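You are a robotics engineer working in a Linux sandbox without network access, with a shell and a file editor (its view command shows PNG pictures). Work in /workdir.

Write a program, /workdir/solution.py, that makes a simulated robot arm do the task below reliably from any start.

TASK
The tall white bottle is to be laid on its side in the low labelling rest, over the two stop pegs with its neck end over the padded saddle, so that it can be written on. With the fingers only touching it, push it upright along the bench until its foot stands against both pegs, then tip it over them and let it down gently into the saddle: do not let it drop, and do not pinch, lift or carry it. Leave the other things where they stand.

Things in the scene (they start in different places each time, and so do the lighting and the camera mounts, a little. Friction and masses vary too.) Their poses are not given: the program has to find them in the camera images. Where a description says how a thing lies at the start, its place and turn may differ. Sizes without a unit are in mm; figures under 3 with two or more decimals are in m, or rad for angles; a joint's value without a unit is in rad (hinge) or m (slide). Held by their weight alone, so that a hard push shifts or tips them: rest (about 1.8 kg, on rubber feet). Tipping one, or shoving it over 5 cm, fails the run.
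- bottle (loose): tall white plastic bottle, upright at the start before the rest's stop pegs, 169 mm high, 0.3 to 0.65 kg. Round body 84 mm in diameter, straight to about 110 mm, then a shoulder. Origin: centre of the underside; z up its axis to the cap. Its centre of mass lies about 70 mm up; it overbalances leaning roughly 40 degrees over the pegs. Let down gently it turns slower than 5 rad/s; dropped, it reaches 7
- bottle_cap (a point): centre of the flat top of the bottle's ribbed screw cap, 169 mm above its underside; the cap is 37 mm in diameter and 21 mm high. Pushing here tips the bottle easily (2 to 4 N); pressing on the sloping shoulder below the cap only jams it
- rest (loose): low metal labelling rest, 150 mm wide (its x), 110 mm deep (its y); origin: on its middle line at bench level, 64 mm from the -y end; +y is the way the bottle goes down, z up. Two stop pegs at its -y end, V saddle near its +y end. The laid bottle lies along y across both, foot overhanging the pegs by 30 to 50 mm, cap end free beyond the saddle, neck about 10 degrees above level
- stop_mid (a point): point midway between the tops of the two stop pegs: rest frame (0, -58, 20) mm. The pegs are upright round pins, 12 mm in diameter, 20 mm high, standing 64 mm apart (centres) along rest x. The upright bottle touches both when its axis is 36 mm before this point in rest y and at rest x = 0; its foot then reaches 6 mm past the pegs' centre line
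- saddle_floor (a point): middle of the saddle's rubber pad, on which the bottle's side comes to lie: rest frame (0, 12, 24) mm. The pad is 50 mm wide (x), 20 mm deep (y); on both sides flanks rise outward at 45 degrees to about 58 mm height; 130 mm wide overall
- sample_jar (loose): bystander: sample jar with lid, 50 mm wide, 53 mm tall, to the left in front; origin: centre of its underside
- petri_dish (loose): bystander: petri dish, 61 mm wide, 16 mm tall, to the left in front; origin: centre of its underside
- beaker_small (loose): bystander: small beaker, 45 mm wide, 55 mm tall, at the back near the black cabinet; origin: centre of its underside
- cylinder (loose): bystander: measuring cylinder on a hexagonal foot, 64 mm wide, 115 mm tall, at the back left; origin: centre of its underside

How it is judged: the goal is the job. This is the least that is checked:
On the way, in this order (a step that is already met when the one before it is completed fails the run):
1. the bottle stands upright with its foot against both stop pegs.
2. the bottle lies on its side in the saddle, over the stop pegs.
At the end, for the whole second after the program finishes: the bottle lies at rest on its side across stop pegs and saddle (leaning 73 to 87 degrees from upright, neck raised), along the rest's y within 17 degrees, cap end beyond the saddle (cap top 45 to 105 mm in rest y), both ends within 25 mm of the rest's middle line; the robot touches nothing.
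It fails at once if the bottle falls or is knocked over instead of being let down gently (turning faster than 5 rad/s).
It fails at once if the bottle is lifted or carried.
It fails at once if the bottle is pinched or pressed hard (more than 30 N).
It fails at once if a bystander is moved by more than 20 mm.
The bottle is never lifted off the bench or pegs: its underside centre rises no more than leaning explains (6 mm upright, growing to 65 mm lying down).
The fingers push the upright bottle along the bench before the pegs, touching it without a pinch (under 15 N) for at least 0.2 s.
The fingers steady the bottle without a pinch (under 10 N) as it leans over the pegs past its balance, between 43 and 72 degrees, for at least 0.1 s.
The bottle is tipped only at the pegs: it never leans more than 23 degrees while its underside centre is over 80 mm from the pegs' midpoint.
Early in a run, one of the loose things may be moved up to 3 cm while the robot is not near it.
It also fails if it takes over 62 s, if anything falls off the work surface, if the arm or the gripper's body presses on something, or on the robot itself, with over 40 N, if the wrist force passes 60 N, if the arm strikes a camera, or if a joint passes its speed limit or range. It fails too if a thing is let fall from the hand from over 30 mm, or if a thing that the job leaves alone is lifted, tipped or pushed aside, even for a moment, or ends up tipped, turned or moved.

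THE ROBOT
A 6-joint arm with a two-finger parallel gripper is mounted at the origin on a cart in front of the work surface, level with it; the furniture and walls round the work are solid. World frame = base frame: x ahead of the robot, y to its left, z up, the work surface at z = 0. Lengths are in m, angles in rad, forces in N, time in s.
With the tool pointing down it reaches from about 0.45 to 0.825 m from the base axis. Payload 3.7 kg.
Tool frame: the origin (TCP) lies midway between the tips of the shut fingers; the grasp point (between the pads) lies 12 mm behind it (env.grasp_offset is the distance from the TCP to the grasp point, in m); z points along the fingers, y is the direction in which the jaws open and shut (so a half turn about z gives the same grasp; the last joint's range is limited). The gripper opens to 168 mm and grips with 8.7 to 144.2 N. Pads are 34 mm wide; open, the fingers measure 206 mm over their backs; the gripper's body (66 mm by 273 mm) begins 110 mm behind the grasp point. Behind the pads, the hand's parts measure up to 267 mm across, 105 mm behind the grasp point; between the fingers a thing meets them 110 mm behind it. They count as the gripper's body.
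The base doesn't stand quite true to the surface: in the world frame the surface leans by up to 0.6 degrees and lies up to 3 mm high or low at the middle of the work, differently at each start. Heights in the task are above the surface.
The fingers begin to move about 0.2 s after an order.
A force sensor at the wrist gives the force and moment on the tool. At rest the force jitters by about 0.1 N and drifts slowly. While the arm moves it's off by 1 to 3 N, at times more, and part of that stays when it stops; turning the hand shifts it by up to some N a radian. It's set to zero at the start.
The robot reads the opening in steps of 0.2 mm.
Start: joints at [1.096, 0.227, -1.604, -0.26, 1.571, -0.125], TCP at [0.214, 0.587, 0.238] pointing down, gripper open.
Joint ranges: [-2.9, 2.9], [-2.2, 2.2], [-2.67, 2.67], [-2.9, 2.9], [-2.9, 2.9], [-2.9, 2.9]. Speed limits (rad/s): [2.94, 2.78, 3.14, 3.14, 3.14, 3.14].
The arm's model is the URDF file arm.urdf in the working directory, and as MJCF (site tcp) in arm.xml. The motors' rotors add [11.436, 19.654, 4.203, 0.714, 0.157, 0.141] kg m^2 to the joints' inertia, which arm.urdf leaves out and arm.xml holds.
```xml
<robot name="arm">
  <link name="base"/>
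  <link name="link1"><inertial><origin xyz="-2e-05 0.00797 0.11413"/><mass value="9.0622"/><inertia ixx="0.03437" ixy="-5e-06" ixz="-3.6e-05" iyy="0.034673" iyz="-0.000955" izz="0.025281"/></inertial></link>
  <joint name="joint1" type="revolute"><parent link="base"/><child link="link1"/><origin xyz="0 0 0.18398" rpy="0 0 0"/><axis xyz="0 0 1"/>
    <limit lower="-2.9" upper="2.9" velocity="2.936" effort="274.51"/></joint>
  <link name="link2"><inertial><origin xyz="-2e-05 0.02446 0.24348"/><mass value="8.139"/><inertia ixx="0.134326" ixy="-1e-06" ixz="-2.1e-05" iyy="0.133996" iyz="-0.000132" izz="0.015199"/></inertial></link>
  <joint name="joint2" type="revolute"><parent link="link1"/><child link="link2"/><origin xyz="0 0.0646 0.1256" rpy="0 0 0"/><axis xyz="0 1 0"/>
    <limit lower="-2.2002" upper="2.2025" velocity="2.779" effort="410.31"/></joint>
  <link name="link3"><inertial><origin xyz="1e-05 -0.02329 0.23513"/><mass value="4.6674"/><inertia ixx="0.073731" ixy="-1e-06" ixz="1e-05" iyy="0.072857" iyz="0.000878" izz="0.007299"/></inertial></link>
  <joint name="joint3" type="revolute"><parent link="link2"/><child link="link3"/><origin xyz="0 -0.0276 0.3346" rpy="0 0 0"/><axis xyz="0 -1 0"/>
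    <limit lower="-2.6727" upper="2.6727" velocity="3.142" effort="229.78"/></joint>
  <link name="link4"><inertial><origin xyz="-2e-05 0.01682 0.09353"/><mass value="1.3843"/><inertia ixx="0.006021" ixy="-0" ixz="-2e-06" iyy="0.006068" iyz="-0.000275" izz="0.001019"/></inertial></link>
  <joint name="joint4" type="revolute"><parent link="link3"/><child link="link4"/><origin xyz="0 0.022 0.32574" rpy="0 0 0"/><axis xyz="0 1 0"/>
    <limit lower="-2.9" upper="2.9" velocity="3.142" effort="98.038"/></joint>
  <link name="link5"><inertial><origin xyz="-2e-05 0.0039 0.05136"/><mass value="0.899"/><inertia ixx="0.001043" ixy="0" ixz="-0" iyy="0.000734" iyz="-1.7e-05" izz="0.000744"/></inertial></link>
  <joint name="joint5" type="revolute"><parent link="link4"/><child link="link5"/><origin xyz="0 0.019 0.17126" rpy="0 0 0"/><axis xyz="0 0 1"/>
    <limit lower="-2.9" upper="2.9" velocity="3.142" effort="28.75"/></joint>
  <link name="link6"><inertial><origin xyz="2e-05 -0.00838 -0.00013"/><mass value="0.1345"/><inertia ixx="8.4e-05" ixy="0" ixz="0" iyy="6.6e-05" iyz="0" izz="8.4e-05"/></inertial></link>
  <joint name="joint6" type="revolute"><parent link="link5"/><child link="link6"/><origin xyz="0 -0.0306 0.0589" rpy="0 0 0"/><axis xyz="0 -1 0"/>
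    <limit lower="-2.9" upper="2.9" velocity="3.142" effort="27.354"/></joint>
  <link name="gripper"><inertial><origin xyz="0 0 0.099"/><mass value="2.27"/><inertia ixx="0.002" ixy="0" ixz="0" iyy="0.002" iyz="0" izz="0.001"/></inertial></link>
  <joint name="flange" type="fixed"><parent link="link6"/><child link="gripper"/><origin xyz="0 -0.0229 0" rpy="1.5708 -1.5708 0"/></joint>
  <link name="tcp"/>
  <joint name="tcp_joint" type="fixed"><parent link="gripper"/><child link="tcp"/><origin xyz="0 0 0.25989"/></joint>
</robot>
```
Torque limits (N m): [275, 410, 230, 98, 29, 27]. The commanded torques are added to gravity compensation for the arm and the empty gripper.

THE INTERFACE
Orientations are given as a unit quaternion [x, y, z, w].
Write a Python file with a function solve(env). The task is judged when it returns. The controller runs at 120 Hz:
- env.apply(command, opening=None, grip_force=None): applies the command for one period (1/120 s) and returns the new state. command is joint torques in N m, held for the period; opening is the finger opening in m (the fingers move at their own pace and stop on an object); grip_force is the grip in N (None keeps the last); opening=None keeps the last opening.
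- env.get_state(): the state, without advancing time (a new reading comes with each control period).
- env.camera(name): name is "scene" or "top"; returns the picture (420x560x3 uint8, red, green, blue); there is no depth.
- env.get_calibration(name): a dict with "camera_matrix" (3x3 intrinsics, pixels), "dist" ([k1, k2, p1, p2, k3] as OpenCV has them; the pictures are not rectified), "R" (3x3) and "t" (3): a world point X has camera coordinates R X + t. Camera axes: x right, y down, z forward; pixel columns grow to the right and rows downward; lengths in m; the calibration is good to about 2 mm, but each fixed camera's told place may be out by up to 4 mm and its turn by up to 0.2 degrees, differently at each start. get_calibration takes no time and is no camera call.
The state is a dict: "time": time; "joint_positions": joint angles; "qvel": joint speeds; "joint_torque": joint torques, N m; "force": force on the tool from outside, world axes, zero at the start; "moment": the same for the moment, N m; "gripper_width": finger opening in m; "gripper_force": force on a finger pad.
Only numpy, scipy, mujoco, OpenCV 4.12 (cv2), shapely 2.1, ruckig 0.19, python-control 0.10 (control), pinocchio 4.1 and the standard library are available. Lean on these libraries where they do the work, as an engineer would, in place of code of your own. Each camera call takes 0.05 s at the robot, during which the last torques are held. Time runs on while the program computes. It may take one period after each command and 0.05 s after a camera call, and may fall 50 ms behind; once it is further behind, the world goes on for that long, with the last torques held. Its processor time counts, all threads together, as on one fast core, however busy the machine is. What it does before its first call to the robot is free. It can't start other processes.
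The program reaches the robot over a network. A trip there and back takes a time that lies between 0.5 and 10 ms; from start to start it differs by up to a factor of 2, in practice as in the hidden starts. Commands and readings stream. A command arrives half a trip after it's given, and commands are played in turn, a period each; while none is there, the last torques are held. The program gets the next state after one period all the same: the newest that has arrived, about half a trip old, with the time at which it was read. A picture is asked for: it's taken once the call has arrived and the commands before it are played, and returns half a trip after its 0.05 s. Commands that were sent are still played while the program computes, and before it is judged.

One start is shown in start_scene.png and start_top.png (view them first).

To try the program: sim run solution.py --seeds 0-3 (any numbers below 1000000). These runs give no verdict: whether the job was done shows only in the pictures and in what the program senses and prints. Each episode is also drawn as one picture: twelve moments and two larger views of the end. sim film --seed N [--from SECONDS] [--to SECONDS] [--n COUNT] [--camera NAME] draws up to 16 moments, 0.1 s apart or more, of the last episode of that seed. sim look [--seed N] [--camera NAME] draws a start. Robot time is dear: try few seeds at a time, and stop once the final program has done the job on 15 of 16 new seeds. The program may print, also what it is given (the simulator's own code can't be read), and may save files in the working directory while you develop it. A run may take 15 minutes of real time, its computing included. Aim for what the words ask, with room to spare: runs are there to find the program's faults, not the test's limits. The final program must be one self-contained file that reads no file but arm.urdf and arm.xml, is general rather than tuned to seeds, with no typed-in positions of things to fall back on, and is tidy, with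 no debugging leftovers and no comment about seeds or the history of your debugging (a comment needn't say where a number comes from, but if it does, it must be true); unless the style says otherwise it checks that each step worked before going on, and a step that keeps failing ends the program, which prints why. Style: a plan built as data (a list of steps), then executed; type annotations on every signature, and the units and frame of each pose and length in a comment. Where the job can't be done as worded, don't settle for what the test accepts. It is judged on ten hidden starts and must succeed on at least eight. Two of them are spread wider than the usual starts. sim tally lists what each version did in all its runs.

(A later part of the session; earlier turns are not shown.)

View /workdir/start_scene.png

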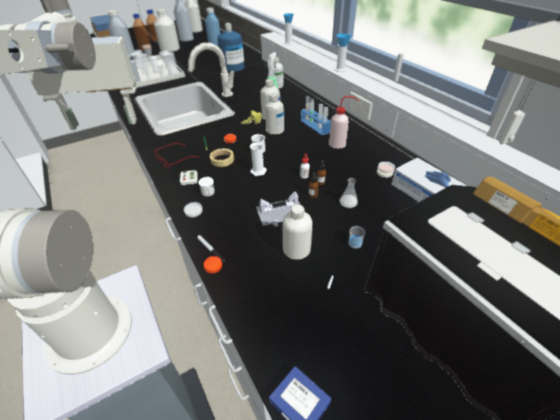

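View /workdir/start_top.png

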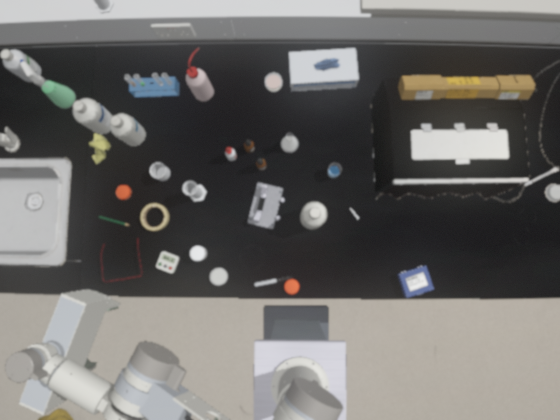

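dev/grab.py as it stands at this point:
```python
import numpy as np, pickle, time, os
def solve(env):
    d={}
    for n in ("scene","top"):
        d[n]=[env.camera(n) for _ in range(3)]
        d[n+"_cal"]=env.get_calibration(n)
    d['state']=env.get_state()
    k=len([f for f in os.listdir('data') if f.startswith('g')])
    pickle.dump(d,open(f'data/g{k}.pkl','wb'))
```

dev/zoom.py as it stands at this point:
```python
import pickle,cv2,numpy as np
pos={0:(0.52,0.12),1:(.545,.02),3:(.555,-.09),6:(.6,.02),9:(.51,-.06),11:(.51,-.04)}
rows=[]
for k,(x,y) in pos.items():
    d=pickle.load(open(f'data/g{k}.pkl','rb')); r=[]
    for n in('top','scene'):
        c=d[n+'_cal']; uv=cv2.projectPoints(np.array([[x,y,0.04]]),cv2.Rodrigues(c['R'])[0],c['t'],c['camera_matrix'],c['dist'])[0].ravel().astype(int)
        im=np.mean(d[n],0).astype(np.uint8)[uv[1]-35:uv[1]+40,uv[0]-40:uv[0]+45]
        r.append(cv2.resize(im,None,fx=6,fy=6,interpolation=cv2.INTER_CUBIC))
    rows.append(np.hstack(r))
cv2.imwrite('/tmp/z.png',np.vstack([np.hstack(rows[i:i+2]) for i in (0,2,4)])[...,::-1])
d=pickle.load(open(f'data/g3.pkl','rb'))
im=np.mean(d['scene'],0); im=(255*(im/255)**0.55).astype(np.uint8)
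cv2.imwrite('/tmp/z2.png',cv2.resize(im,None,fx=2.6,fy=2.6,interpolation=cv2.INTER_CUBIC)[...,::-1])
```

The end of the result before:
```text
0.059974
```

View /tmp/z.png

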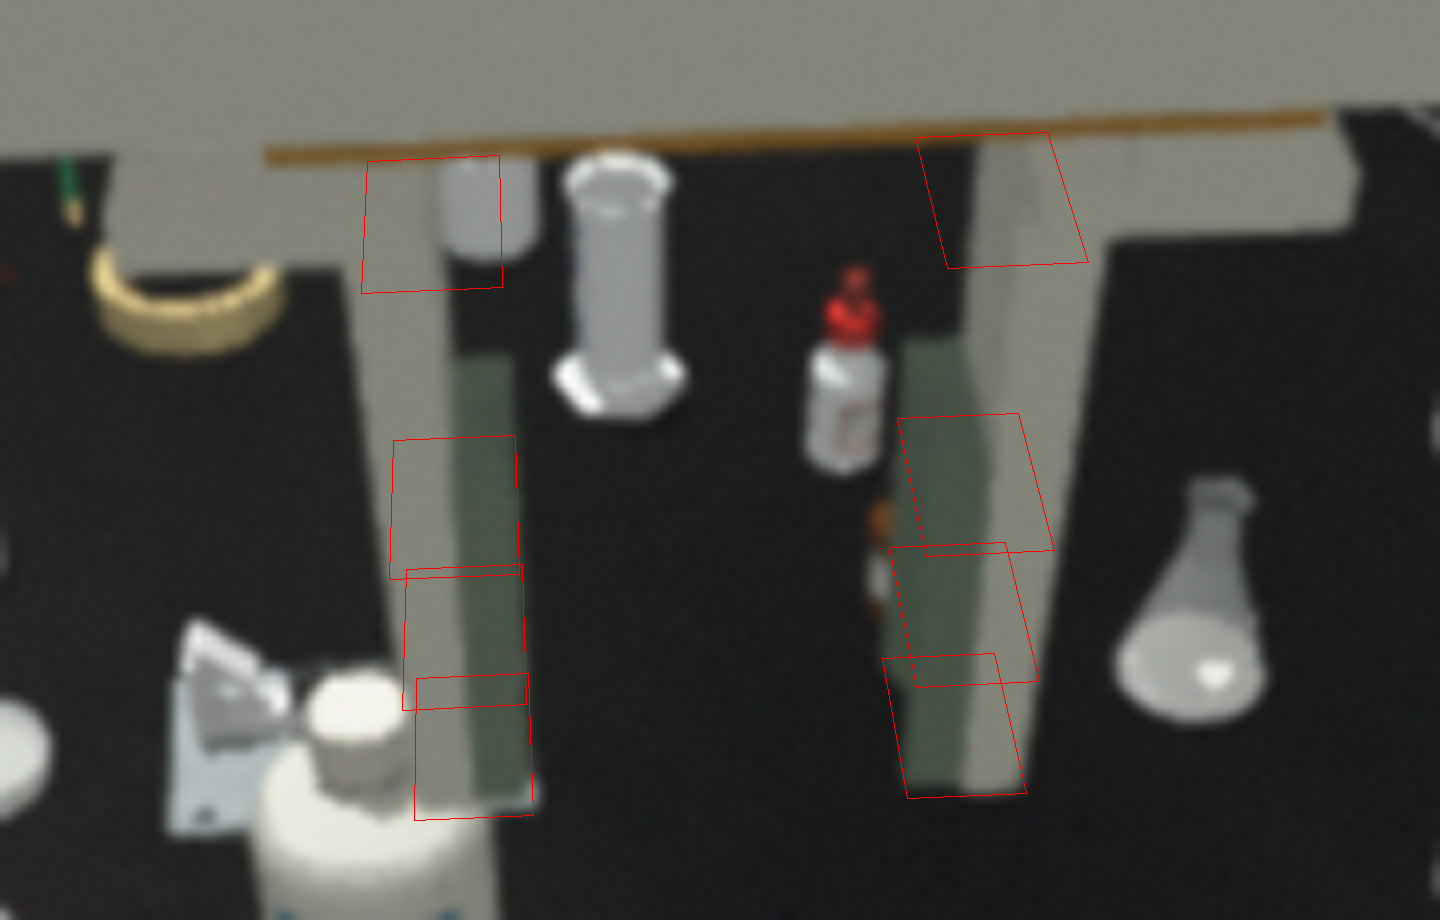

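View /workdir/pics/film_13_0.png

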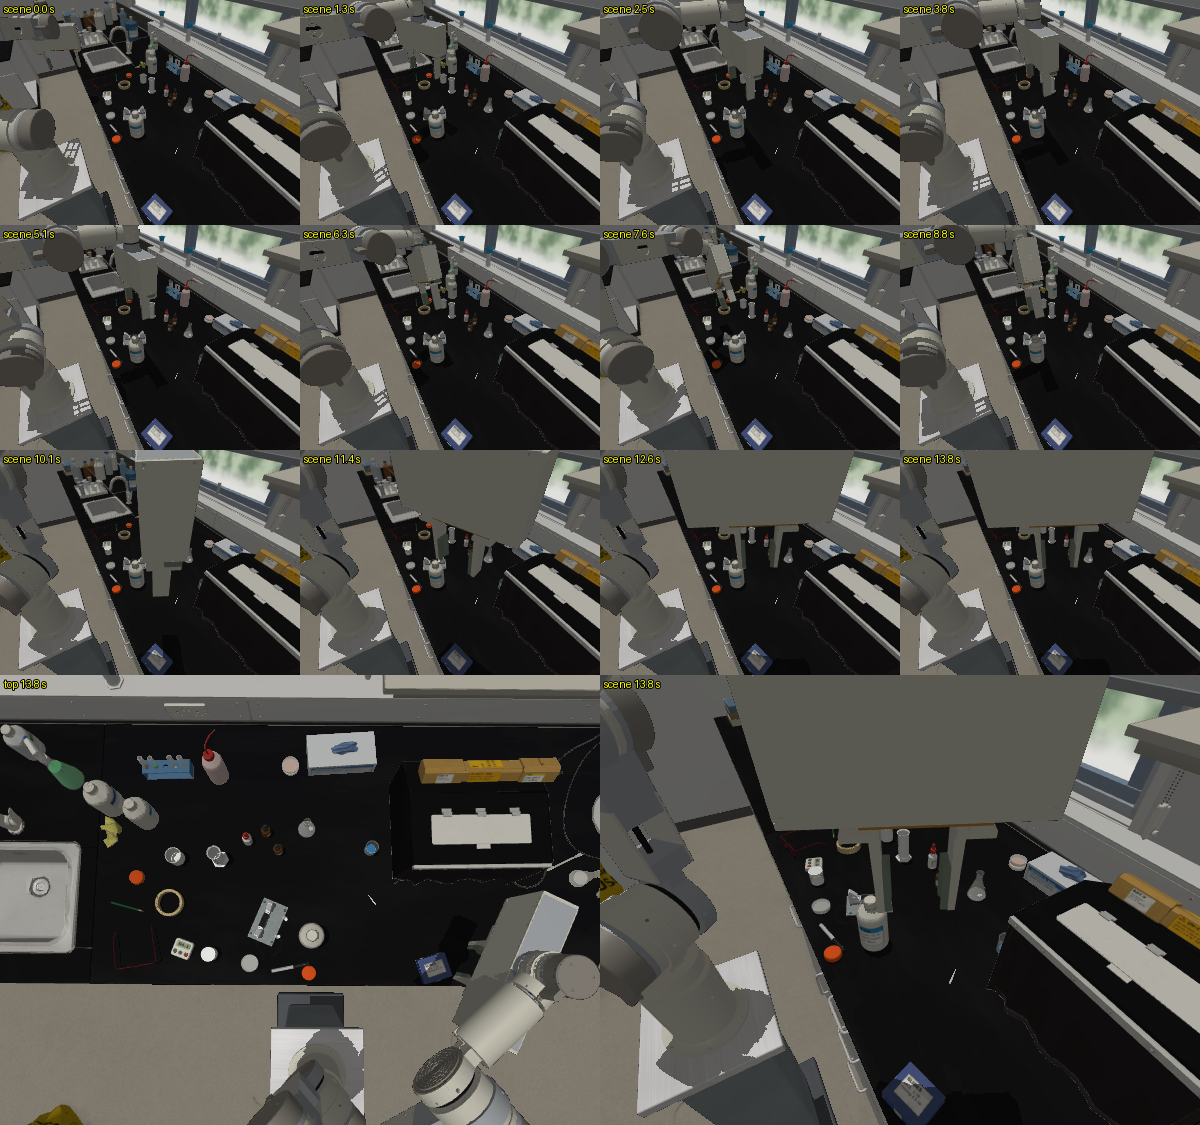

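```bash
cd /workdir; cat > dev/vis.py <<'E'
import numpy as np, cv2, shapely, pickle, time
from scipy import ndimage
from scipy.optimize import least_squares
from scipy.spatial.transform import Rotation as Rot
class View:
    def __init__(s,img,c):
        s.g=img.astype(np.float32).max(2); s.c=c; s.rv=cv2.Rodrigues(c['R'])[0]
    def project(s,P):
        c=s.c; X=P@c['R'].T+c['t']; u=X[...,:2]/X[...,2:]; u=u*(1+c['dist'][0]*(u**2).sum(-1,keepdims=True))
        return u*c['camera_matrix'][0,0]+c['camera_matrix'][:2,2]
    def at(s,uv): return ndimage.map_coordinates(s.g,[uv[...,1],uv[...,0]],order=1,mode='nearest')
    def shape(s,parts): return shapely.union_all([shapely.linestrings(s.project(p)).convex_hull for p in parts])
    def edges(s,shape,reach):
        ring=shape.exterior; d=np.arange(0,ring.length,1.0)
        P=shapely.get_coordinates(shapely.line_interpolate_point(ring,d))
        T=np.roll(P,-1,0)-np.roll(P,1,0); N=np.c_[T[:,1],-T[:,0]]*(1 if ring.is_ccw else -1); N/=np.linalg.norm(N,axis=1,keepdims=True)
        o=np.arange(-reach-2.5,reach+2.51,.25); prof=s.at(P[:,None]+o[:,None]*N[:,None])
        drop=prof[:,:-20]-prof[:,20:]; outer=prof[:,20:]
        g=prof[:,8:-12]-prof[:,12:-8]
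        bench=np.percentile(prof[:,-1],30)
        g=np.where(outer<bench+0.25*drop,g,0); k=g.argmax(1); i=np.arange(len(P))
        win=prof[i[:,None],k[:,None]+np.arange(21)]
        dr=win[:,0]-win[:,-1]; ok=(dr>35)&(g[i,k]>0)&(k>0)&(k<g.shape[1]-1)
        w=np.maximum(-np.diff(win,axis=1),0)**2
        off=o[k]+(w*(np.arange(20)+.5)*.25).sum(1)/(w.sum(1)+1e-9)
        return (P+off[:,None]*N)[ok],ok.mean()
def sd(shape,E): return shapely.distance(shape.boundary,shapely.points(E))*np.where(shapely.contains_xy(shape,*E.T),-1,1)
def rev(prof,n=32):
    a=np.linspace(0,2*np.pi,n,endpoint=False); return np.array([[r*np.cos(t),r*np.sin(t),z] for r,z in prof for t in a])
def box(x0,x1,y0,y1,z0,z1): return np.array([[x,y,z] for x in(x0,x1) for y in(y0,y1) for z in(z0,z1)])
def place(parts,x,y,yaw=0,z=0):
    R=Rot.from_euler('z',yaw).as_matrix(); return [p@R.T+[x,y,z] for p in parts]
BOT=[rev([(.040,0),(.042,.003),(.042,.11),(.038,.123),(.028,.136),(.016,.144)]),rev([(.0185,.14),(.0185,.169)])]
def REST(w=.075,y0=-.046,y1=.046,h=.006): return [box(-w,w,y0,y1,h-.004,h)]+[rev([(.006,0),(.006,.02)],12)+[sx*.032,-.058,0] for sx in(-1,1)]+[box(sx*.032-.005,sx*.032+.005,-.058,-.04,.002,h) for sx in(-1,1)]
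def fit(v,model,x0,reaches=(6,3,2)):
    x=np.r_[x0,0.]
    for r in reaches:
        E,f=v.edges(v.shape(model(x[:-1])),r)
        R=least_squares(lambda x:sd(v.shape(model(x[:-1])),E)-x[-1],x,loss='cauchy',f_scale=.4,x_scale=np.r_[np.full(len(x)-1,.003),1],xtol=1e-4,ftol=1e-3); x=R.x
    return x,E,f,R.fun
G=[(.52,.17,-22,.47,.025),(.545,.07,5,.555,-.11),(.5,.11,-3,.47,-.075),(.565,-.04,-20,.515,-.195),(.56,.075,-20,.5,-.105),(.555,.09,-15,.5,-.085),(.6,.07,-10,.585,-.1),(.535,.215,-16,.485,.065),(.55,.115,0,.57,-.07),(.525,0,-15,.46,-.19),(.59,.05,0,.6,-.1),(.525,.01,-22,.455,-.125)]
def load(k):
    d=pickle.load(open(f'data/g{k}.pkl','rb')); return [View(np.mean(d[n][:1],0),d[n+'_cal']) for n in('top','scene')]
if __name__=='__main__':
    tiles=[];np.set_printoptions(precision=2,suppress=True,linewidth=150)
    for k,g in enumerate(G):
        T,S=load(k); t0=time.time()
        r=fit(T,lambda x:place(REST(),*x),[g[0],g[1],np.radians(g[2])])
        r2=fit(T,lambda x:place(REST(x[3],x[4],x[5]),*x[:3]),np.r_[r[0][:3],.075,-.046,.046],(2,))
        b=fit(T,lambda x:place(BOT,*x),g[3:]); s=fit(S,lambda x:place(BOT,*x),b[0][:2])
        print(k,r[0]*[1e3,1e3,57.3,1],r2[0][3:]*[1e3,1e3,1e3,1],b[0]*[1e3,1e3,1],(s[0]-b[0])*[1e3,1e3,1],np.array([a[2] for a in(r,b,s)]),np.array([np.median(abs(a[3])) for a in(r,b,s)]),round(time.time()-t0,2))
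        if k in(0,1,3,6):
          row=[]
          for v,fs in((T,[(r,place(REST(),*r[0][:3])),(b,place(BOT,*b[0][:2]))]),(S,[(s,place(BOT,*s[0][:2]))])):
            c=np.vstack([f[0][1] for f in fs]).mean(0).astype(int)-[45,35];F=9
            im=cv2.cvtColor(cv2.resize(v.g[c[1]:c[1]+70,c[0]:c[0]+90],None,fx=F,fy=F,interpolation=cv2.INTER_CUBIC).clip(0,255).astype(np.uint8),8)
            for f,p in fs:
                cv2.polylines(im,[((np.array(v.shape(p).exterior.coords)-c+.5)*F).astype(np.int32)],True,(0,0,255))
                for e in f[1]: cv2.circle(im,tuple(((e-c+.5)*F).astype(int)),1,(0,255,0),-1)
            row.append(im)
          tiles.append(np.vstack(row))
    cv2.imwrite('/tmp/z.png',np.hstack(tiles[1:]))
E
python dev/vis.py
```

View /tmp/z.png

```text
0 [519.39 175.66 -22.54   0.73] [ 74.49 -49.08  43.51   0.77] [469.72  24.57   0.32] [-2.03  4.3  -0.24] [0.9  1.   0.71] [0.11 0.04 0.1 ] 0.09
1 [543.2   74.61   7.05   0.66] [ 74.7  -48.91  44.39   0.61] [ 559.76 -107.2     0.25] [ 3.18 -4.83 -0.18] [0.89 1.   0.9 ] [0.14 0.11 0.13] 0.1
2 [498.67 113.61  -4.47   0.74] [ 74.72 -49.42  43.93   0.7 ] [468.15 -67.85  -0.01] [-0.83  2.17  0.01] [0.9  1.   0.74] [0.17 0.11 0.08] 0.09
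3 [568.14 -34.63 -20.08   0.69] [ 74.7  -49.23  43.96   0.65] [ 514.16 -194.35    0.39] [-5.55  2.23 -0.3 ] [0.89 1.   0.75] [0.13 0.19 0.12] 0.1
4 [559.63  80.7  -20.72   0.75] [ 75.38 -49.5   45.33   0.5 ] [500.96 -95.91  -0.04] [1.39 3.85 0.09] [0.9  0.96 0.79] [0.15 0.19 0.16] 0.1
5 [555.76  93.96 -14.02   0.7 ] [ 74.78 -48.78  44.73   0.64] [495.59 -84.36  -0.3 ] [0.2  1.98 0.13] [0.9  1.   0.75] [0.14 0.3  0.13] 0.09
6 [601.15  70.75 -10.97   0.69] [ 75.97 -49.26  46.48   0.32] [ 589.48 -102.29    0.24] [ 0.4   5.76 -0.12] [0.9  0.93 0.86] [0.12 0.19 0.11] 0.12
7 [537.05 219.06 -15.68   0.8 ] [ 74.29 -49.99  41.96   0.91] [484.44  66.05   0.15] [-2.55  0.41 -0.37] [0.9  1.   0.72] [0.11 0.04 0.13] 0.1
8 [550.09 115.16   1.77   0.71] [ 75.72 -48.22  46.35   0.45] [572.89 -68.65   0.17] [ 2.82  1.89 -0.18] [0.88 0.94 0.96] [0.13 0.1  0.2 ] 0.08
9 [524.31  -0.94 -18.26   0.64] [ 74.77 -49.05  44.61   0.57] [ 463.37 -188.94    0.39] [ 2.31  4.08 -0.18] [0.92 1.   0.94] [0.13 0.21 0.2 ] 0.09
10 [591.88  53.63   1.38   0.61] [ 74.56 -48.78  45.57   0.54] [ 605.7  -104.61    0.34] [-7.11  2.1  -0.29] [0.88 0.97 0.89] [0.22 0.19 0.18] 0.11
11 [524.57  14.25 -21.89   0.62] [ 75.2  -48.75  45.91   0.42] [ 453.65 -126.44    0.27] [-0.37 -1.88 -0.41] [0.89 1.   0.72] [0.17 0.12 0.1 ] 0.08
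```

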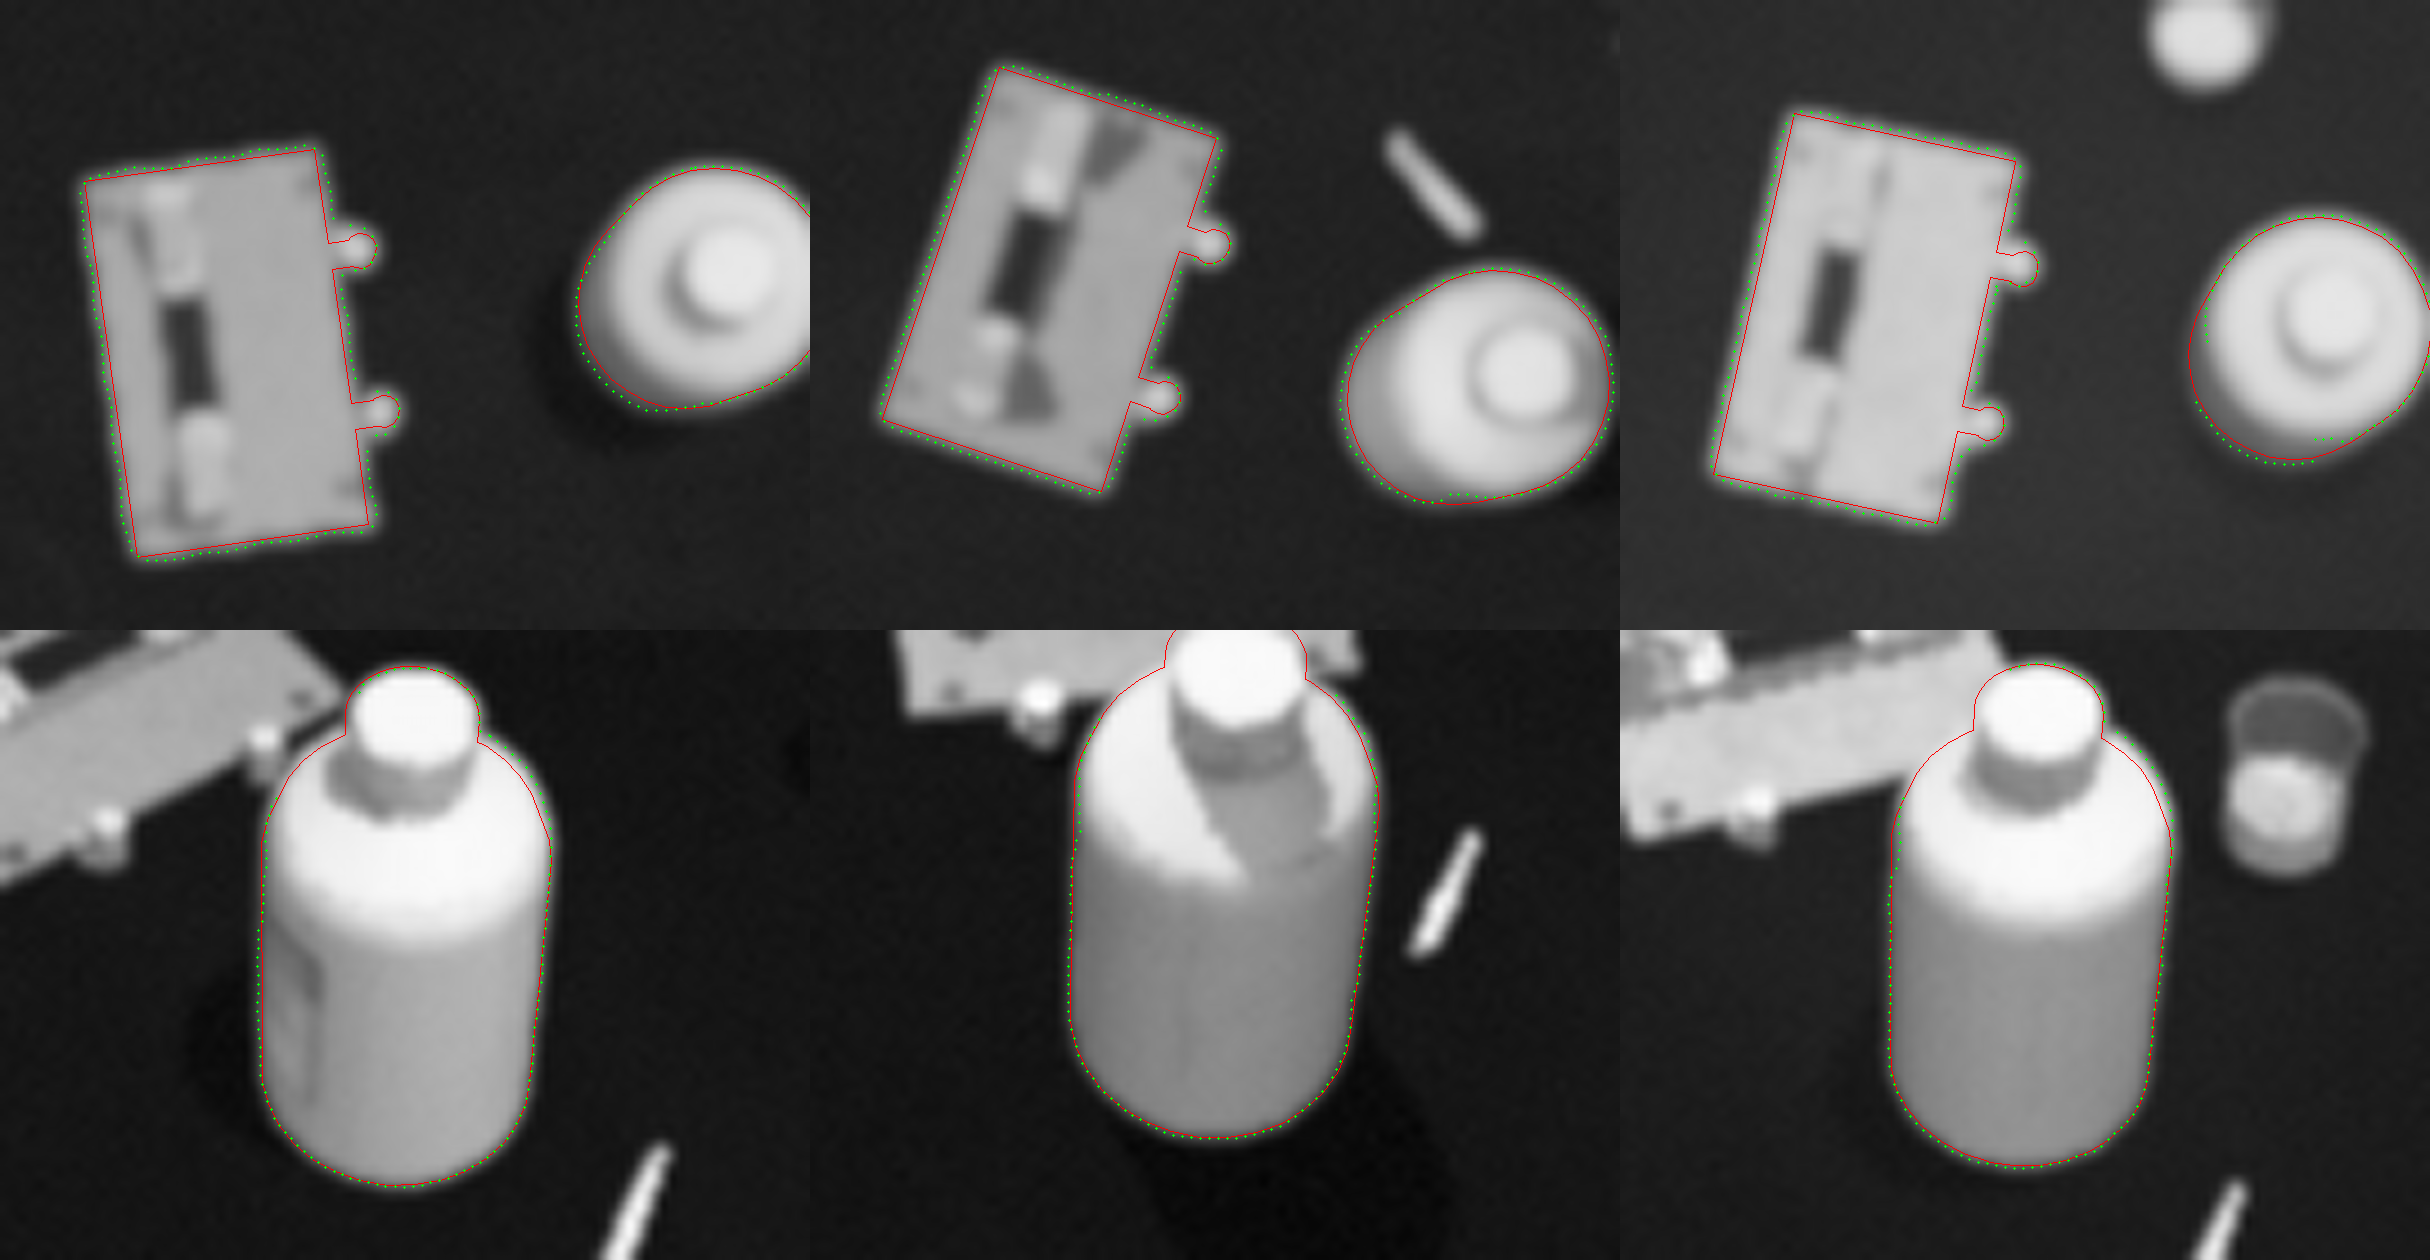

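```bash
cd /workdir; cat > dev/tipsim.py <<'E'
import numpy as np, mujoco, itertools
from multiprocessing import Pool
def rev(prof,n=48):
    a=np.linspace(0,2*np.pi,n,endpoint=False); return ' '.join(f'{r*np.cos(t):.5f} {r*np.sin(t):.5f} {z}' for r,z in prof for t in a)
def build(mb,mp,mf,mass):
    return f'''<mujoco><option timestep="0.001" cone="elliptic" impratio="10" integrator="implicitfast"/><compiler angle="radian"/>
<default><geom solref="0.005 1" friction="0.01"/></default>
<asset><mesh name="sh" vertex="{rev([(.042,.108),(.040,.12),(.031,.134),(.016,.144)])}"/></asset>
<worldbody><geom type="plane" size="1 1 .1" friction="{mb}"/>
<geom type="box" size=".075 .047 .003" pos="0 -.001 .003" friction="{mp}"/>
<geom type="cylinder" size=".006 .01" pos=".032 -.058 .01" friction="{mp}"/><geom type="cylinder" size=".006 .01" pos="-.032 -.058 .01" friction="{mp}"/>
<geom name="pad" type="box" size=".025 .01 .004" pos="0 .012 .02" friction="0.9"/>
<geom type="box" size=".025 .01 .002" pos=".044 .012 .04" euler="0 -.785 0" friction="{mp}"/><geom type="box" size=".025 .01 .002" pos="-.044 .012 .04" euler="0 .785 0" friction="{mp}"/>
<body name="b" pos="0 -.0939 0"><freejoint/><inertial pos="0 0 .07" mass="{mass}" diaginertia="{mass*.0022} {mass*.0022} {mass*.0009}"/>
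<geom type="cylinder" size=".042 .055" pos="0 0 .055"/><geom type="mesh" mesh="sh"/><geom type="cylinder" size=".016 .01" pos="0 0 .145"/><geom name="cap" type="cylinder" size=".0185 .0105" pos="0 0 .1585"/></body>
<body name="h" gravcomp="1"><joint type="slide" axis="1 0 0"/><joint type="slide" axis="0 1 0"/><joint type="slide" axis="0 0 1"/><joint axis="-1 0 0"/><inertial pos="0 0 0" mass="3" diaginertia=".1 .1 .1"/>
<geom name="front" type="box" size=".017 .0095 .055" pos="0 .0095 .055" friction="{mf}" contype="2" conaffinity="1"/>
<body gravcomp="1"><joint type="slide" axis="0 -1 0"/><inertial pos="0 0 0" mass="1" diaginertia=".1 .1 .1"/><geom name="back" type="box" size=".017 .0095 .055" pos="0 -.0095 .055" friction="{mf}" contype="2" conaffinity="1"/></body></body>
</worldbody><actuator/></mujoco>'''
def cap_top(th,s_max=.035):
    # cap top centre (y,z) for the foot rim on the bench, side on the pegs
    a=np.interp(th,[0,.7,1.4],[.0313,.032,.033]); py=-.058-np.interp(th,[0,.7,1.4],[.0045,.004,.001])
    s=min((.02-(.042-a)*np.sin(th))/max(np.cos(th),1e-3),s_max)
    ax=np.array([np.sin(th),np.cos(th)]); n=np.array([np.cos(th),-np.sin(th)])
    return np.array([py,.02])-a*n+(.169-s)*ax,ax,n
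def pose(th,phimax,dend,gap):
    c,ax,n=cap_top(th); phi=np.interp(th,[0,np.radians(40)],[0,min(phimax,np.radians(40))]) if th<np.radians(40) else np.interp(th,np.radians([40,65]),[min(phimax,np.radians(40)),phimax])
    d=np.interp(th,np.radians([0,45,75]),[.016,.016,dend])
    h=np.array([np.sin(phi),np.cos(phi)]); hn=np.array([np.cos(phi),-np.sin(phi)])
    w=np.interp(th,np.radians([0,45,68]),[.037+gap,.037+gap,.168])
    w=max(w,0)+ (0.02*np.sin(min(th,np.radians(40))-min(phi,np.radians(40))) if th<np.radians(50) else 0)
    return c+.0185*n-d*h+hn*gap*np.interp(th,np.radians([0,40,50]),[1,1,0])*0+hn*0, phi, w
def run(a):
    mb,mp,mf,phimax,dend,err=a; gap=.012
    m=mujoco.MjModel.from_xml_string(build(mb,mp,mf,.5)); d=mujoco.MjData(m)
    T=10; ths=np.radians(np.r_[np.linspace(0,50,5000),np.linspace(50,92,5000)])
    def ref(i):
        p,phi,w=pose(ths[min(i,9999)],np.radians(phimax),dend,gap)
        p=p+np.array([np.cos(phi),-np.sin(phi)])*gap/2*np.interp(i,[4000,5000],[1,0])
        return np.r_[err[0],p+err[1:],phi,w]
    r=ref(0); d.qpos[7:]=r; K=np.array([1e4,3e3,1e4,1e3,1e4]); D=np.array([300,200,300,20,200]); wmax=0;F=0;log=[];f6=np.zeros(6);land=None;both=0;wl=0;ft=0
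    gid=lambda n:m.geom(n).id
    fr,bk,pad,cap=map(gid,('front','back','pad','cap')); sh=0
    for i in range(10500):
        r2=ref(i); d.qfrc_applied[6:]=K*(r2-d.qpos[7:])+D*((r2-r)/.001-d.qvel[6:]); r=r2; mujoco.mj_step(m,d)
        if i%5: continue
        ax=d.xmat[1].reshape(3,3)[:,2]; th=np.degrees(np.arccos(ax[2])); w=np.linalg.norm(d.qvel[3:6])
        if w>wmax: wmax,wl=w,th
        f={fr:0,bk:0,pad:0}
        for k,c in enumerate(d.contact):
            for g in f:
                if g in c.geom:
                    mujoco.mj_contactForce(m,d,k,f6); f[g]+=np.linalg.norm(f6[:3])
                    if g!=pad and cap not in c.geom: sh=max(sh,f6[0])
        F=max(F,f[fr],f[bk]); both=max(both,min(f[fr],f[bk]))
        if f[pad]>.1 and land is None: land=(np.degrees(ths[min(i,9999)]),w)
        if f[fr]>.05: ft=th
    top=d.xpos[1]+.169*ax
    return f'{a} wmax {wmax:.1f}@{wl:.0f} F {F:.1f} both {both:.1f} noncap {sh:.1f} land {np.round(land,1) if land else None} lastfront {ft:.0f} th {th:.0f} overhang {1e3*(-.058-d.xpos[1][1]):.0f} cap {(top[:2]*1e3).round()}'
if __name__=='__main__':
    A=[(mb,mp,mf,ph,de,(.002,0,0)) for ph,de in((45,.032),(35,.03),(25,.025)) for mb,mp in((.2,.2),(.4,.35),(.7,.6)) for mf in(.5,1.2)]
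    for r in Pool(4).map(run,A): print(r)
E
time python dev/tipsim.py
```

```text
(0.2, 0.2, 0.5, 45, 0.032, (0.002, 0, 0)) wmax 1.4@40 F 67.2 both 0.0 noncap 33.6 land [74.3  0. ] lastfront 78 th 78 overhang 56 cap [-0. 51.]
(0.2, 0.2, 1.2, 45, 0.032, (0.002, 0, 0)) wmax 1.4@40 F 67.2 both 0.0 noncap 33.6 land [74.2  0.1] lastfront 78 th 78 overhang 56 cap [-0. 51.]
(0.4, 0.35, 0.5, 45, 0.032, (0.002, 0, 0)) wmax 1.4@42 F 67.2 both 0.0 noncap 33.6 land [76.5  0.1] lastfront 78 th 78 overhang 47 cap [-0. 60.]
(0.4, 0.35, 1.2, 45, 0.032, (0.002, 0, 0)) wmax 1.4@42 F 67.2 both 0.0 noncap 33.6 land [75.5  0. ] lastfront 78 th 78 overhang 51 cap [ 0. 56.]
(0.7, 0.6, 0.5, 45, 0.032, (0.002, 0, 0)) wmax 1.2@45 F 67.2 both 0.0 noncap 33.6 land [79.6  0.1] lastfront 78 th 78 overhang 35 cap [-0. 73.]
(0.7, 0.6, 1.2, 45, 0.032, (0.002, 0, 0)) wmax 1.4@45 F 67.2 both 0.0 noncap 33.6 land [76.9  0. ] lastfront 78 th 78 overhang 45 cap [-0. 62.]
(0.2, 0.2, 0.5, 35, 0.03, (0.002, 0, 0)) wmax 1.5@41 F 61.3 both 0.0 noncap 30.7 land [72.   0.1] lastfront 79 th 79 overhang 64 cap [-0. 44.]
(0.2, 0.2, 1.2, 35, 0.03, (0.002, 0, 0)) wmax 1.4@40 F 61.3 both 0.0 noncap 30.7 land [73.3  0.1] lastfront 78 th 78 overhang 55 cap [ 0. 52.]
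(0.4, 0.35, 0.5, 35, 0.03, (0.002, 0, 0)) wmax 1.5@43 F 61.3 both 0.0 noncap 30.7 land [75.7  0.1] lastfront 78 th 78 overhang 48 cap [ 0. 59.]
(0.4, 0.35, 1.2, 35, 0.03, (0.002, 0, 0)) wmax 1.3@42 F 61.3 both 0.0 noncap 30.7 land [74.8  0. ] lastfront 78 th 78 overhang 50 cap [ 0. 57.]
(0.7, 0.6, 0.5, 35, 0.03, (0.002, 0, 0)) wmax 1.3@45 F 61.3 both 0.0 noncap 30.7 land [78.7  0. ] lastfront 78 th 78 overhang 39 cap [-0. 68.]
(0.7, 0.6, 1.2, 35, 0.03, (0.002, 0, 0)) wmax 1.3@44 F 61.3 both 0.0 noncap 30.7 land [75.9  0. ] lastfront 78 th 78 overhang 47 cap [-1. 60.]
(0.2, 0.2, 0.5, 25, 0.025, (0.002, 0, 0)) wmax 7.3@73 F 86.9 both 4.4 noncap 28.4 land [51.6  3. ] lastfront 52 th 79 overhang 65 cap [-0. 43.]
(0.2, 0.2, 1.2, 25, 0.025, (0.002, 0, 0)) wmax 7.9@77 F 94.0 both 4.7 noncap 30.9 land [51.6  1.4] lastfront 52 th 82 overhang 83 cap [-0. 26.]
(0.4, 0.35, 0.5, 25, 0.025, (0.002, 0, 0)) wmax 7.4@27 F 210.5 both 3.3 noncap 188.1 land None lastfront 46 th 37 overhang 40 cap [-0.  5.]
(0.4, 0.35, 1.2, 25, 0.025, (0.002, 0, 0)) wmax 4.7@41 F 366.6 both 15.3 noncap 104.1 land None lastfront 46 th 1 overhang 46 cap [  -0. -102.]
(0.7, 0.6, 0.5, 25, 0.025, (0.002, 0, 0)) wmax 12.6@77 F 224.6 both 0.0 noncap 200.9 land [86.4  0.7] lastfront 78 th 69 overhang 32 cap [-0. 68.]
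(0.7, 0.6, 1.2, 25, 0.025, (0.002, 0, 0)) wmax 4.2@36 F 364.7 both 0.0 noncap 86.6 land None lastfront 0 th 1 overhang 45 cap [  -0. -101.]

real	0m7.392s
user	0m22.833s
sys	0m0.070s
```

```bash
cd /workdir; python - <<'E'
import re
s=open('dev/tipsim.py').read()
a=s.index('def cap_top'); b=s.index('def run')
s=s[:a]+'''def cap_top(th,s_max):
    a=np.interp(th,[0,.7,1.4],[.0313,.032,.033]); py=-.058-np.interp(th,[0,.7,1.4],[.0045,.004,.001])
    s=min((.02-(.042-a)*np.sin(th))/max(np.cos(th),1e-3),s_max)
    ax=np.array([np.sin(th),np.cos(th)]); n=np.array([np.cos(th),-np.sin(th)])
    return np.array([py,.02])-a*n+(.169-s)*ax,ax,n
def pose(th,phimax,smax,gap,dend=.02):
    c,ax,n=cap_top(th,smax); deg=np.degrees(th)
    phi=np.radians(np.interp(deg,[0,45,55,78],[0,*phimax]))
    d=np.interp(deg,[0,45,75],[.017,.017,dend])
    h=np.array([np.sin(phi),np.cos(phi)]); hn=np.array([np.cos(phi),-np.sin(phi)])
    w=np.interp(deg,[0,47,57],[.037+gap,.037+gap,.168])
    return c+.0185*n-d*h+hn*gap/2*np.interp(deg,[40,50],[1,0]), phi, w
def low(phimax,smax):
    o=[]
    for deg in range(0,85,1):
        p,phi,w=pose(np.radians(deg),phimax,smax,.012); h=np.array([np.sin(phi),np.cos(phi)]); hn=np.array([np.cos(phi),-np.sin(phi)])
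        o+=[np.r_[deg,1e3*(p+.1215*h+(.1365-w/2)*hn)],np.r_[deg,1e3*(p+.1165*h+.05*hn)]]
    o=np.array(o); return o[o[:,2].argmin()].round(), o[:,1].max().round()
'''+s[b:]
s=s.replace("np.linspace(0,50,5000),np.linspace(50,92,5000)","np.linspace(0,47,4000),np.linspace(47,57,2500),np.linspace(57,85,3500)").replace("np.radians(phimax),dend","phimax,dend")
s=s.replace("        p=p+np.array([np.cos(phi),-np.sin(phi)])*gap/2*np.interp(i,[4000,5000],[1,0])\n","")
s=s[:s.index("if __name__")]+'''if __name__=='__main__':
    PH=((45,45,45),(45,45,35),(42,42,25))
    for ph in PH: print(ph,low(ph,.03))
    A=[(mb,mp,mf,ph,.03,e) for ph in PH for mb,mp in((.2,.2),(.4,.35),(.7,.6)) for mf in(.6,1.2) for e in((.004,.002,.003),(-.004,-.002,-.003))]
    for r in Pool(4).map(run,A): print(r)
'''
open('dev/tipsim.py','w').write(s)
E
python dev/tipsim.py
```

```text
(45, 45, 45) (array([ 84., 181.,  82.]), np.float64(193.0))
(45, 45, 35) (array([ 84., 174.,  99.]), np.float64(193.0))
(42, 42, 25) (array([ 84., 164., 115.]), np.float64(193.0))
(0.2, 0.2, 0.6, (45, 45, 45), 0.03, (0.004, 0.002, 0.003)) wmax 1.8@78 F 12.7 both 0.0 noncap 0.0 land [73.   0.3] lastfront 76 th 78 overhang 55 cap [ 0. 53.]
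(0.2, 0.2, 0.6, (45, 45, 45), 0.03, (-0.004, -0.002, -0.003)) wmax 1.4@40 F 4.8 both 0.0 noncap 0.0 land [72.8  0.1] lastfront 78 th 78 overhang 58 cap [ 1. 49.]
(0.2, 0.2, 1.2, (45, 45, 45), 0.03, (0.004, 0.002, 0.003)) wmax 1.4@40 F 10.8 both 0.0 noncap 0.0 land [74.8  0. ] lastfront 78 th 78 overhang 51 cap [-0. 56.]
(0.2, 0.2, 1.2, (45, 45, 45), 0.03, (-0.004, -0.002, -0.003)) wmax 1.5@41 F 5.3 both 0.0 noncap 0.0 land [74.6  0. ] lastfront 78 th 78 overhang 49 cap [ 0. 58.]
(0.4, 0.35, 0.6, (45, 45, 45), 0.03, (0.004, 0.002, 0.003)) wmax 1.4@42 F 2.7 both 0.0 noncap 0.0 land [77.2  0.1] lastfront 78 th 78 overhang 41 cap [-0. 67.]
(0.4, 0.35, 0.6, (45, 45, 45), 0.03, (-0.004, -0.002, -0.003)) wmax 1.5@43 F 5.1 both 0.0 noncap 0.0 land [76.8  0.1] lastfront 78 th 78 overhang 40 cap [-0. 67.]
(0.4, 0.35, 1.2, (45, 45, 45), 0.03, (0.004, 0.002, 0.003)) wmax 1.4@42 F 7.5 both 0.0 noncap 0.0 land [77.4  0. ] lastfront 78 th 78 overhang 40 cap [-0. 67.]
(0.4, 0.35, 1.2, (45, 45, 45), 0.03, (-0.004, -0.002, -0.003)) wmax 1.3@42 F 10.1 both 0.0 noncap 0.0 land [76.8  0.1] lastfront 78 th 78 overhang 40 cap [ 0. 67.]
(0.7, 0.6, 0.6, (45, 45, 45), 0.03, (0.004, 0.002, 0.003)) wmax 1.3@45 F 10.5 both 0.0 noncap 0.0 land [78.5  0. ] lastfront 78 th 78 overhang 35 cap [-0. 72.]
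(0.7, 0.6, 0.6, (45, 45, 45), 0.03, (-0.004, -0.002, -0.003)) wmax 1.3@45 F 10.2 both 0.0 noncap 0.0 land [78.  0.] lastfront 78 th 78 overhang 35 cap [ 0. 72.]
(0.7, 0.6, 1.2, (45, 45, 45), 0.03, (0.004, 0.002, 0.003)) wmax 1.4@45 F 3.9 both 0.0 noncap 0.0 land [77.7  0. ] lastfront 78 th 78 overhang 38 cap [ 0. 69.]
(0.7, 0.6, 1.2, (45, 45, 45), 0.03, (-0.004, -0.002, -0.003)) wmax 1.4@45 F 10.0 both 0.0 noncap 0.0 land [77.  0.] lastfront 78 th 78 overhang 39 cap [-0. 68.]
(0.2, 0.2, 0.6, (45, 45, 35), 0.03, (0.004, 0.002, 0.003)) wmax 2.1@78 F 11.7 both 0.0 noncap 0.0 land [71.8  0.2] lastfront 75 th 78 overhang 55 cap [ 0. 52.]
(0.2, 0.2, 0.6, (45, 45, 35), 0.03, (-0.004, -0.002, -0.003)) wmax 1.4@40 F 4.8 both 0.0 noncap 0.0 land [72.   0.1] lastfront 78 th 78 overhang 56 cap [ 0. 52.]
(0.2, 0.2, 1.2, (45, 45, 35), 0.03, (0.004, 0.002, 0.003)) wmax 1.6@77 F 10.8 both 0.0 noncap 0.0 land [72.2  0.7] lastfront 76 th 78 overhang 54 cap [-0. 54.]
(0.2, 0.2, 1.2, (45, 45, 35), 0.03, (-0.004, -0.002, -0.003)) wmax 1.5@41 F 5.3 both 0.0 noncap 0.0 land [72.4  0. ] lastfront 78 th 78 overhang 54 cap [ 0. 53.]
(0.4, 0.35, 0.6, (45, 45, 35), 0.03, (0.004, 0.002, 0.003)) wmax 1.4@42 F 2.9 both 0.0 noncap 0.0 land [76.2  0.1] lastfront 78 th 78 overhang 42 cap [-0. 65.]
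(0.4, 0.35, 0.6, (45, 45, 35), 0.03, (-0.004, -0.002, -0.003)) wmax 1.5@43 F 5.1 both 0.0 noncap 0.0 land [76.4  0. ] lastfront 78 th 78 overhang 41 cap [-0. 66.]
(0.4, 0.35, 1.2, (45, 45, 35), 0.03, (0.004, 0.002, 0.003)) wmax 1.4@42 F 7.5 both 0.0 noncap 0.0 land [77.  0.] lastfront 78 th 78 overhang 40 cap [-0. 67.]
(0.4, 0.35, 1.2, (45, 45, 35), 0.03, (-0.004, -0.002, -0.003)) wmax 1.3@42 F 10.1 both 0.0 noncap 0.0 land [76.8  0. ] lastfront 78 th 78 overhang 40 cap [ 0. 67.]
(0.7, 0.6, 0.6, (45, 45, 35), 0.03, (0.004, 0.002, 0.003)) wmax 1.3@45 F 10.5 both 0.0 noncap 0.0 land [78.1  0. ] lastfront 78 th 78 overhang 36 cap [-0. 71.]
(0.7, 0.6, 0.6, (45, 45, 35), 0.03, (-0.004, -0.002, -0.003)) wmax 1.3@45 F 10.2 both 0.0 noncap 0.0 land [78.1  0. ] lastfront 78 th 78 overhang 36 cap [ 0. 71.]
(0.7, 0.6, 1.2, (45, 45, 35), 0.03, (0.004, 0.002, 0.003)) wmax 1.4@45 F 6.1 both 0.0 noncap 0.0 land [77.4  0. ] lastfront 78 th 78 overhang 39 cap [ 0. 69.]
(0.7, 0.6, 1.2, (45, 45, 35), 0.03, (-0.004, -0.002, -0.003)) wmax 1.4@45 F 10.0 both 0.0 noncap 0.0 land [77.1  0. ] lastfront 78 th 78 overhang 39 cap [ 0. 68.]
(0.2, 0.2, 0.6, (42, 42, 25), 0.03, (0.004, 0.002, 0.003)) wmax 2.3@77 F 3.7 both 0.0 noncap 0.0 land [70.7  0.5] lastfront 74 th 78 overhang 54 cap [ 1. 53.]
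(0.2, 0.2, 0.6, (42, 42, 25), 0.03, (-0.004, -0.002, -0.003)) wmax 1.4@40 F 5.1 both 0.0 noncap 0.0 land [71.   0.1] lastfront 76 th 78 overhang 55 cap [ 0. 52.]
(0.2, 0.2, 1.2, (42, 42, 25), 0.03, (0.004, 0.002, 0.003)) wmax 2.4@77 F 3.5 both 0.0 noncap 0.0 land [70.8  0.5] lastfront 74 th 78 overhang 54 cap [ 1. 53.]
(0.2, 0.2, 1.2, (42, 42, 25), 0.03, (-0.004, -0.002, -0.003)) wmax 1.5@40 F 6.1 both 0.0 noncap 0.0 land [71.3  0.2] lastfront 77 th 78 overhang 55 cap [ 0. 52.]
(0.4, 0.35, 0.6, (42, 42, 25), 0.03, (0.004, 0.002, 0.003)) wmax 1.3@42 F 10.5 both 0.0 noncap 0.0 land [75.5  0. ] lastfront 78 th 78 overhang 42 cap [-0. 65.]
(0.4, 0.35, 0.6, (42, 42, 25), 0.03, (-0.004, -0.002, -0.003)) wmax 1.5@42 F 7.1 both 0.0 noncap 0.0 land [75.8  0. ] lastfront 78 th 78 overhang 42 cap [ 0. 65.]
(0.4, 0.35, 1.2, (42, 42, 25), 0.03, (0.004, 0.002, 0.003)) wmax 1.5@42 F 4.5 both 0.0 noncap 0.0 land [76.4  0. ] lastfront 78 th 78 overhang 40 cap [ 0. 67.]
(0.4, 0.35, 1.2, (42, 42, 25), 0.03, (-0.004, -0.002, -0.003)) wmax 1.5@43 F 7.5 both 0.0 noncap 0.0 land [76.7  0.1] lastfront 78 th 78 overhang 40 cap [-0. 67.]
(0.7, 0.6, 0.6, (42, 42, 25), 0.03, (0.004, 0.002, 0.003)) wmax 1.2@45 F 8.7 both 0.0 noncap 0.0 land [77.2  0.1] lastfront 78 th 78 overhang 38 cap [-0. 69.]
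(0.7, 0.6, 0.6, (42, 42, 25), 0.03, (-0.004, -0.002, -0.003)) wmax 1.2@45 F 7.4 both 0.0 noncap 0.0 land [77.7  0. ] lastfront 78 th 78 overhang 38 cap [-0. 69.]
(0.7, 0.6, 1.2, (42, 42, 25), 0.03, (0.004, 0.002, 0.003)) wmax 1.3@45 F 6.2 both 0.0 noncap 0.0 land [76.8  0.1] lastfront 78 th 78 overhang 39 cap [ 0. 68.]
(0.7, 0.6, 1.2, (42, 42, 25), 0.03, (-0.004, -0.002, -0.003)) wmax 1.3@45 F 13.6 both 0.0 noncap 0.0 land [77.2  0.1] lastfront 78 th 78 overhang 39 cap [-0. 68.]
```

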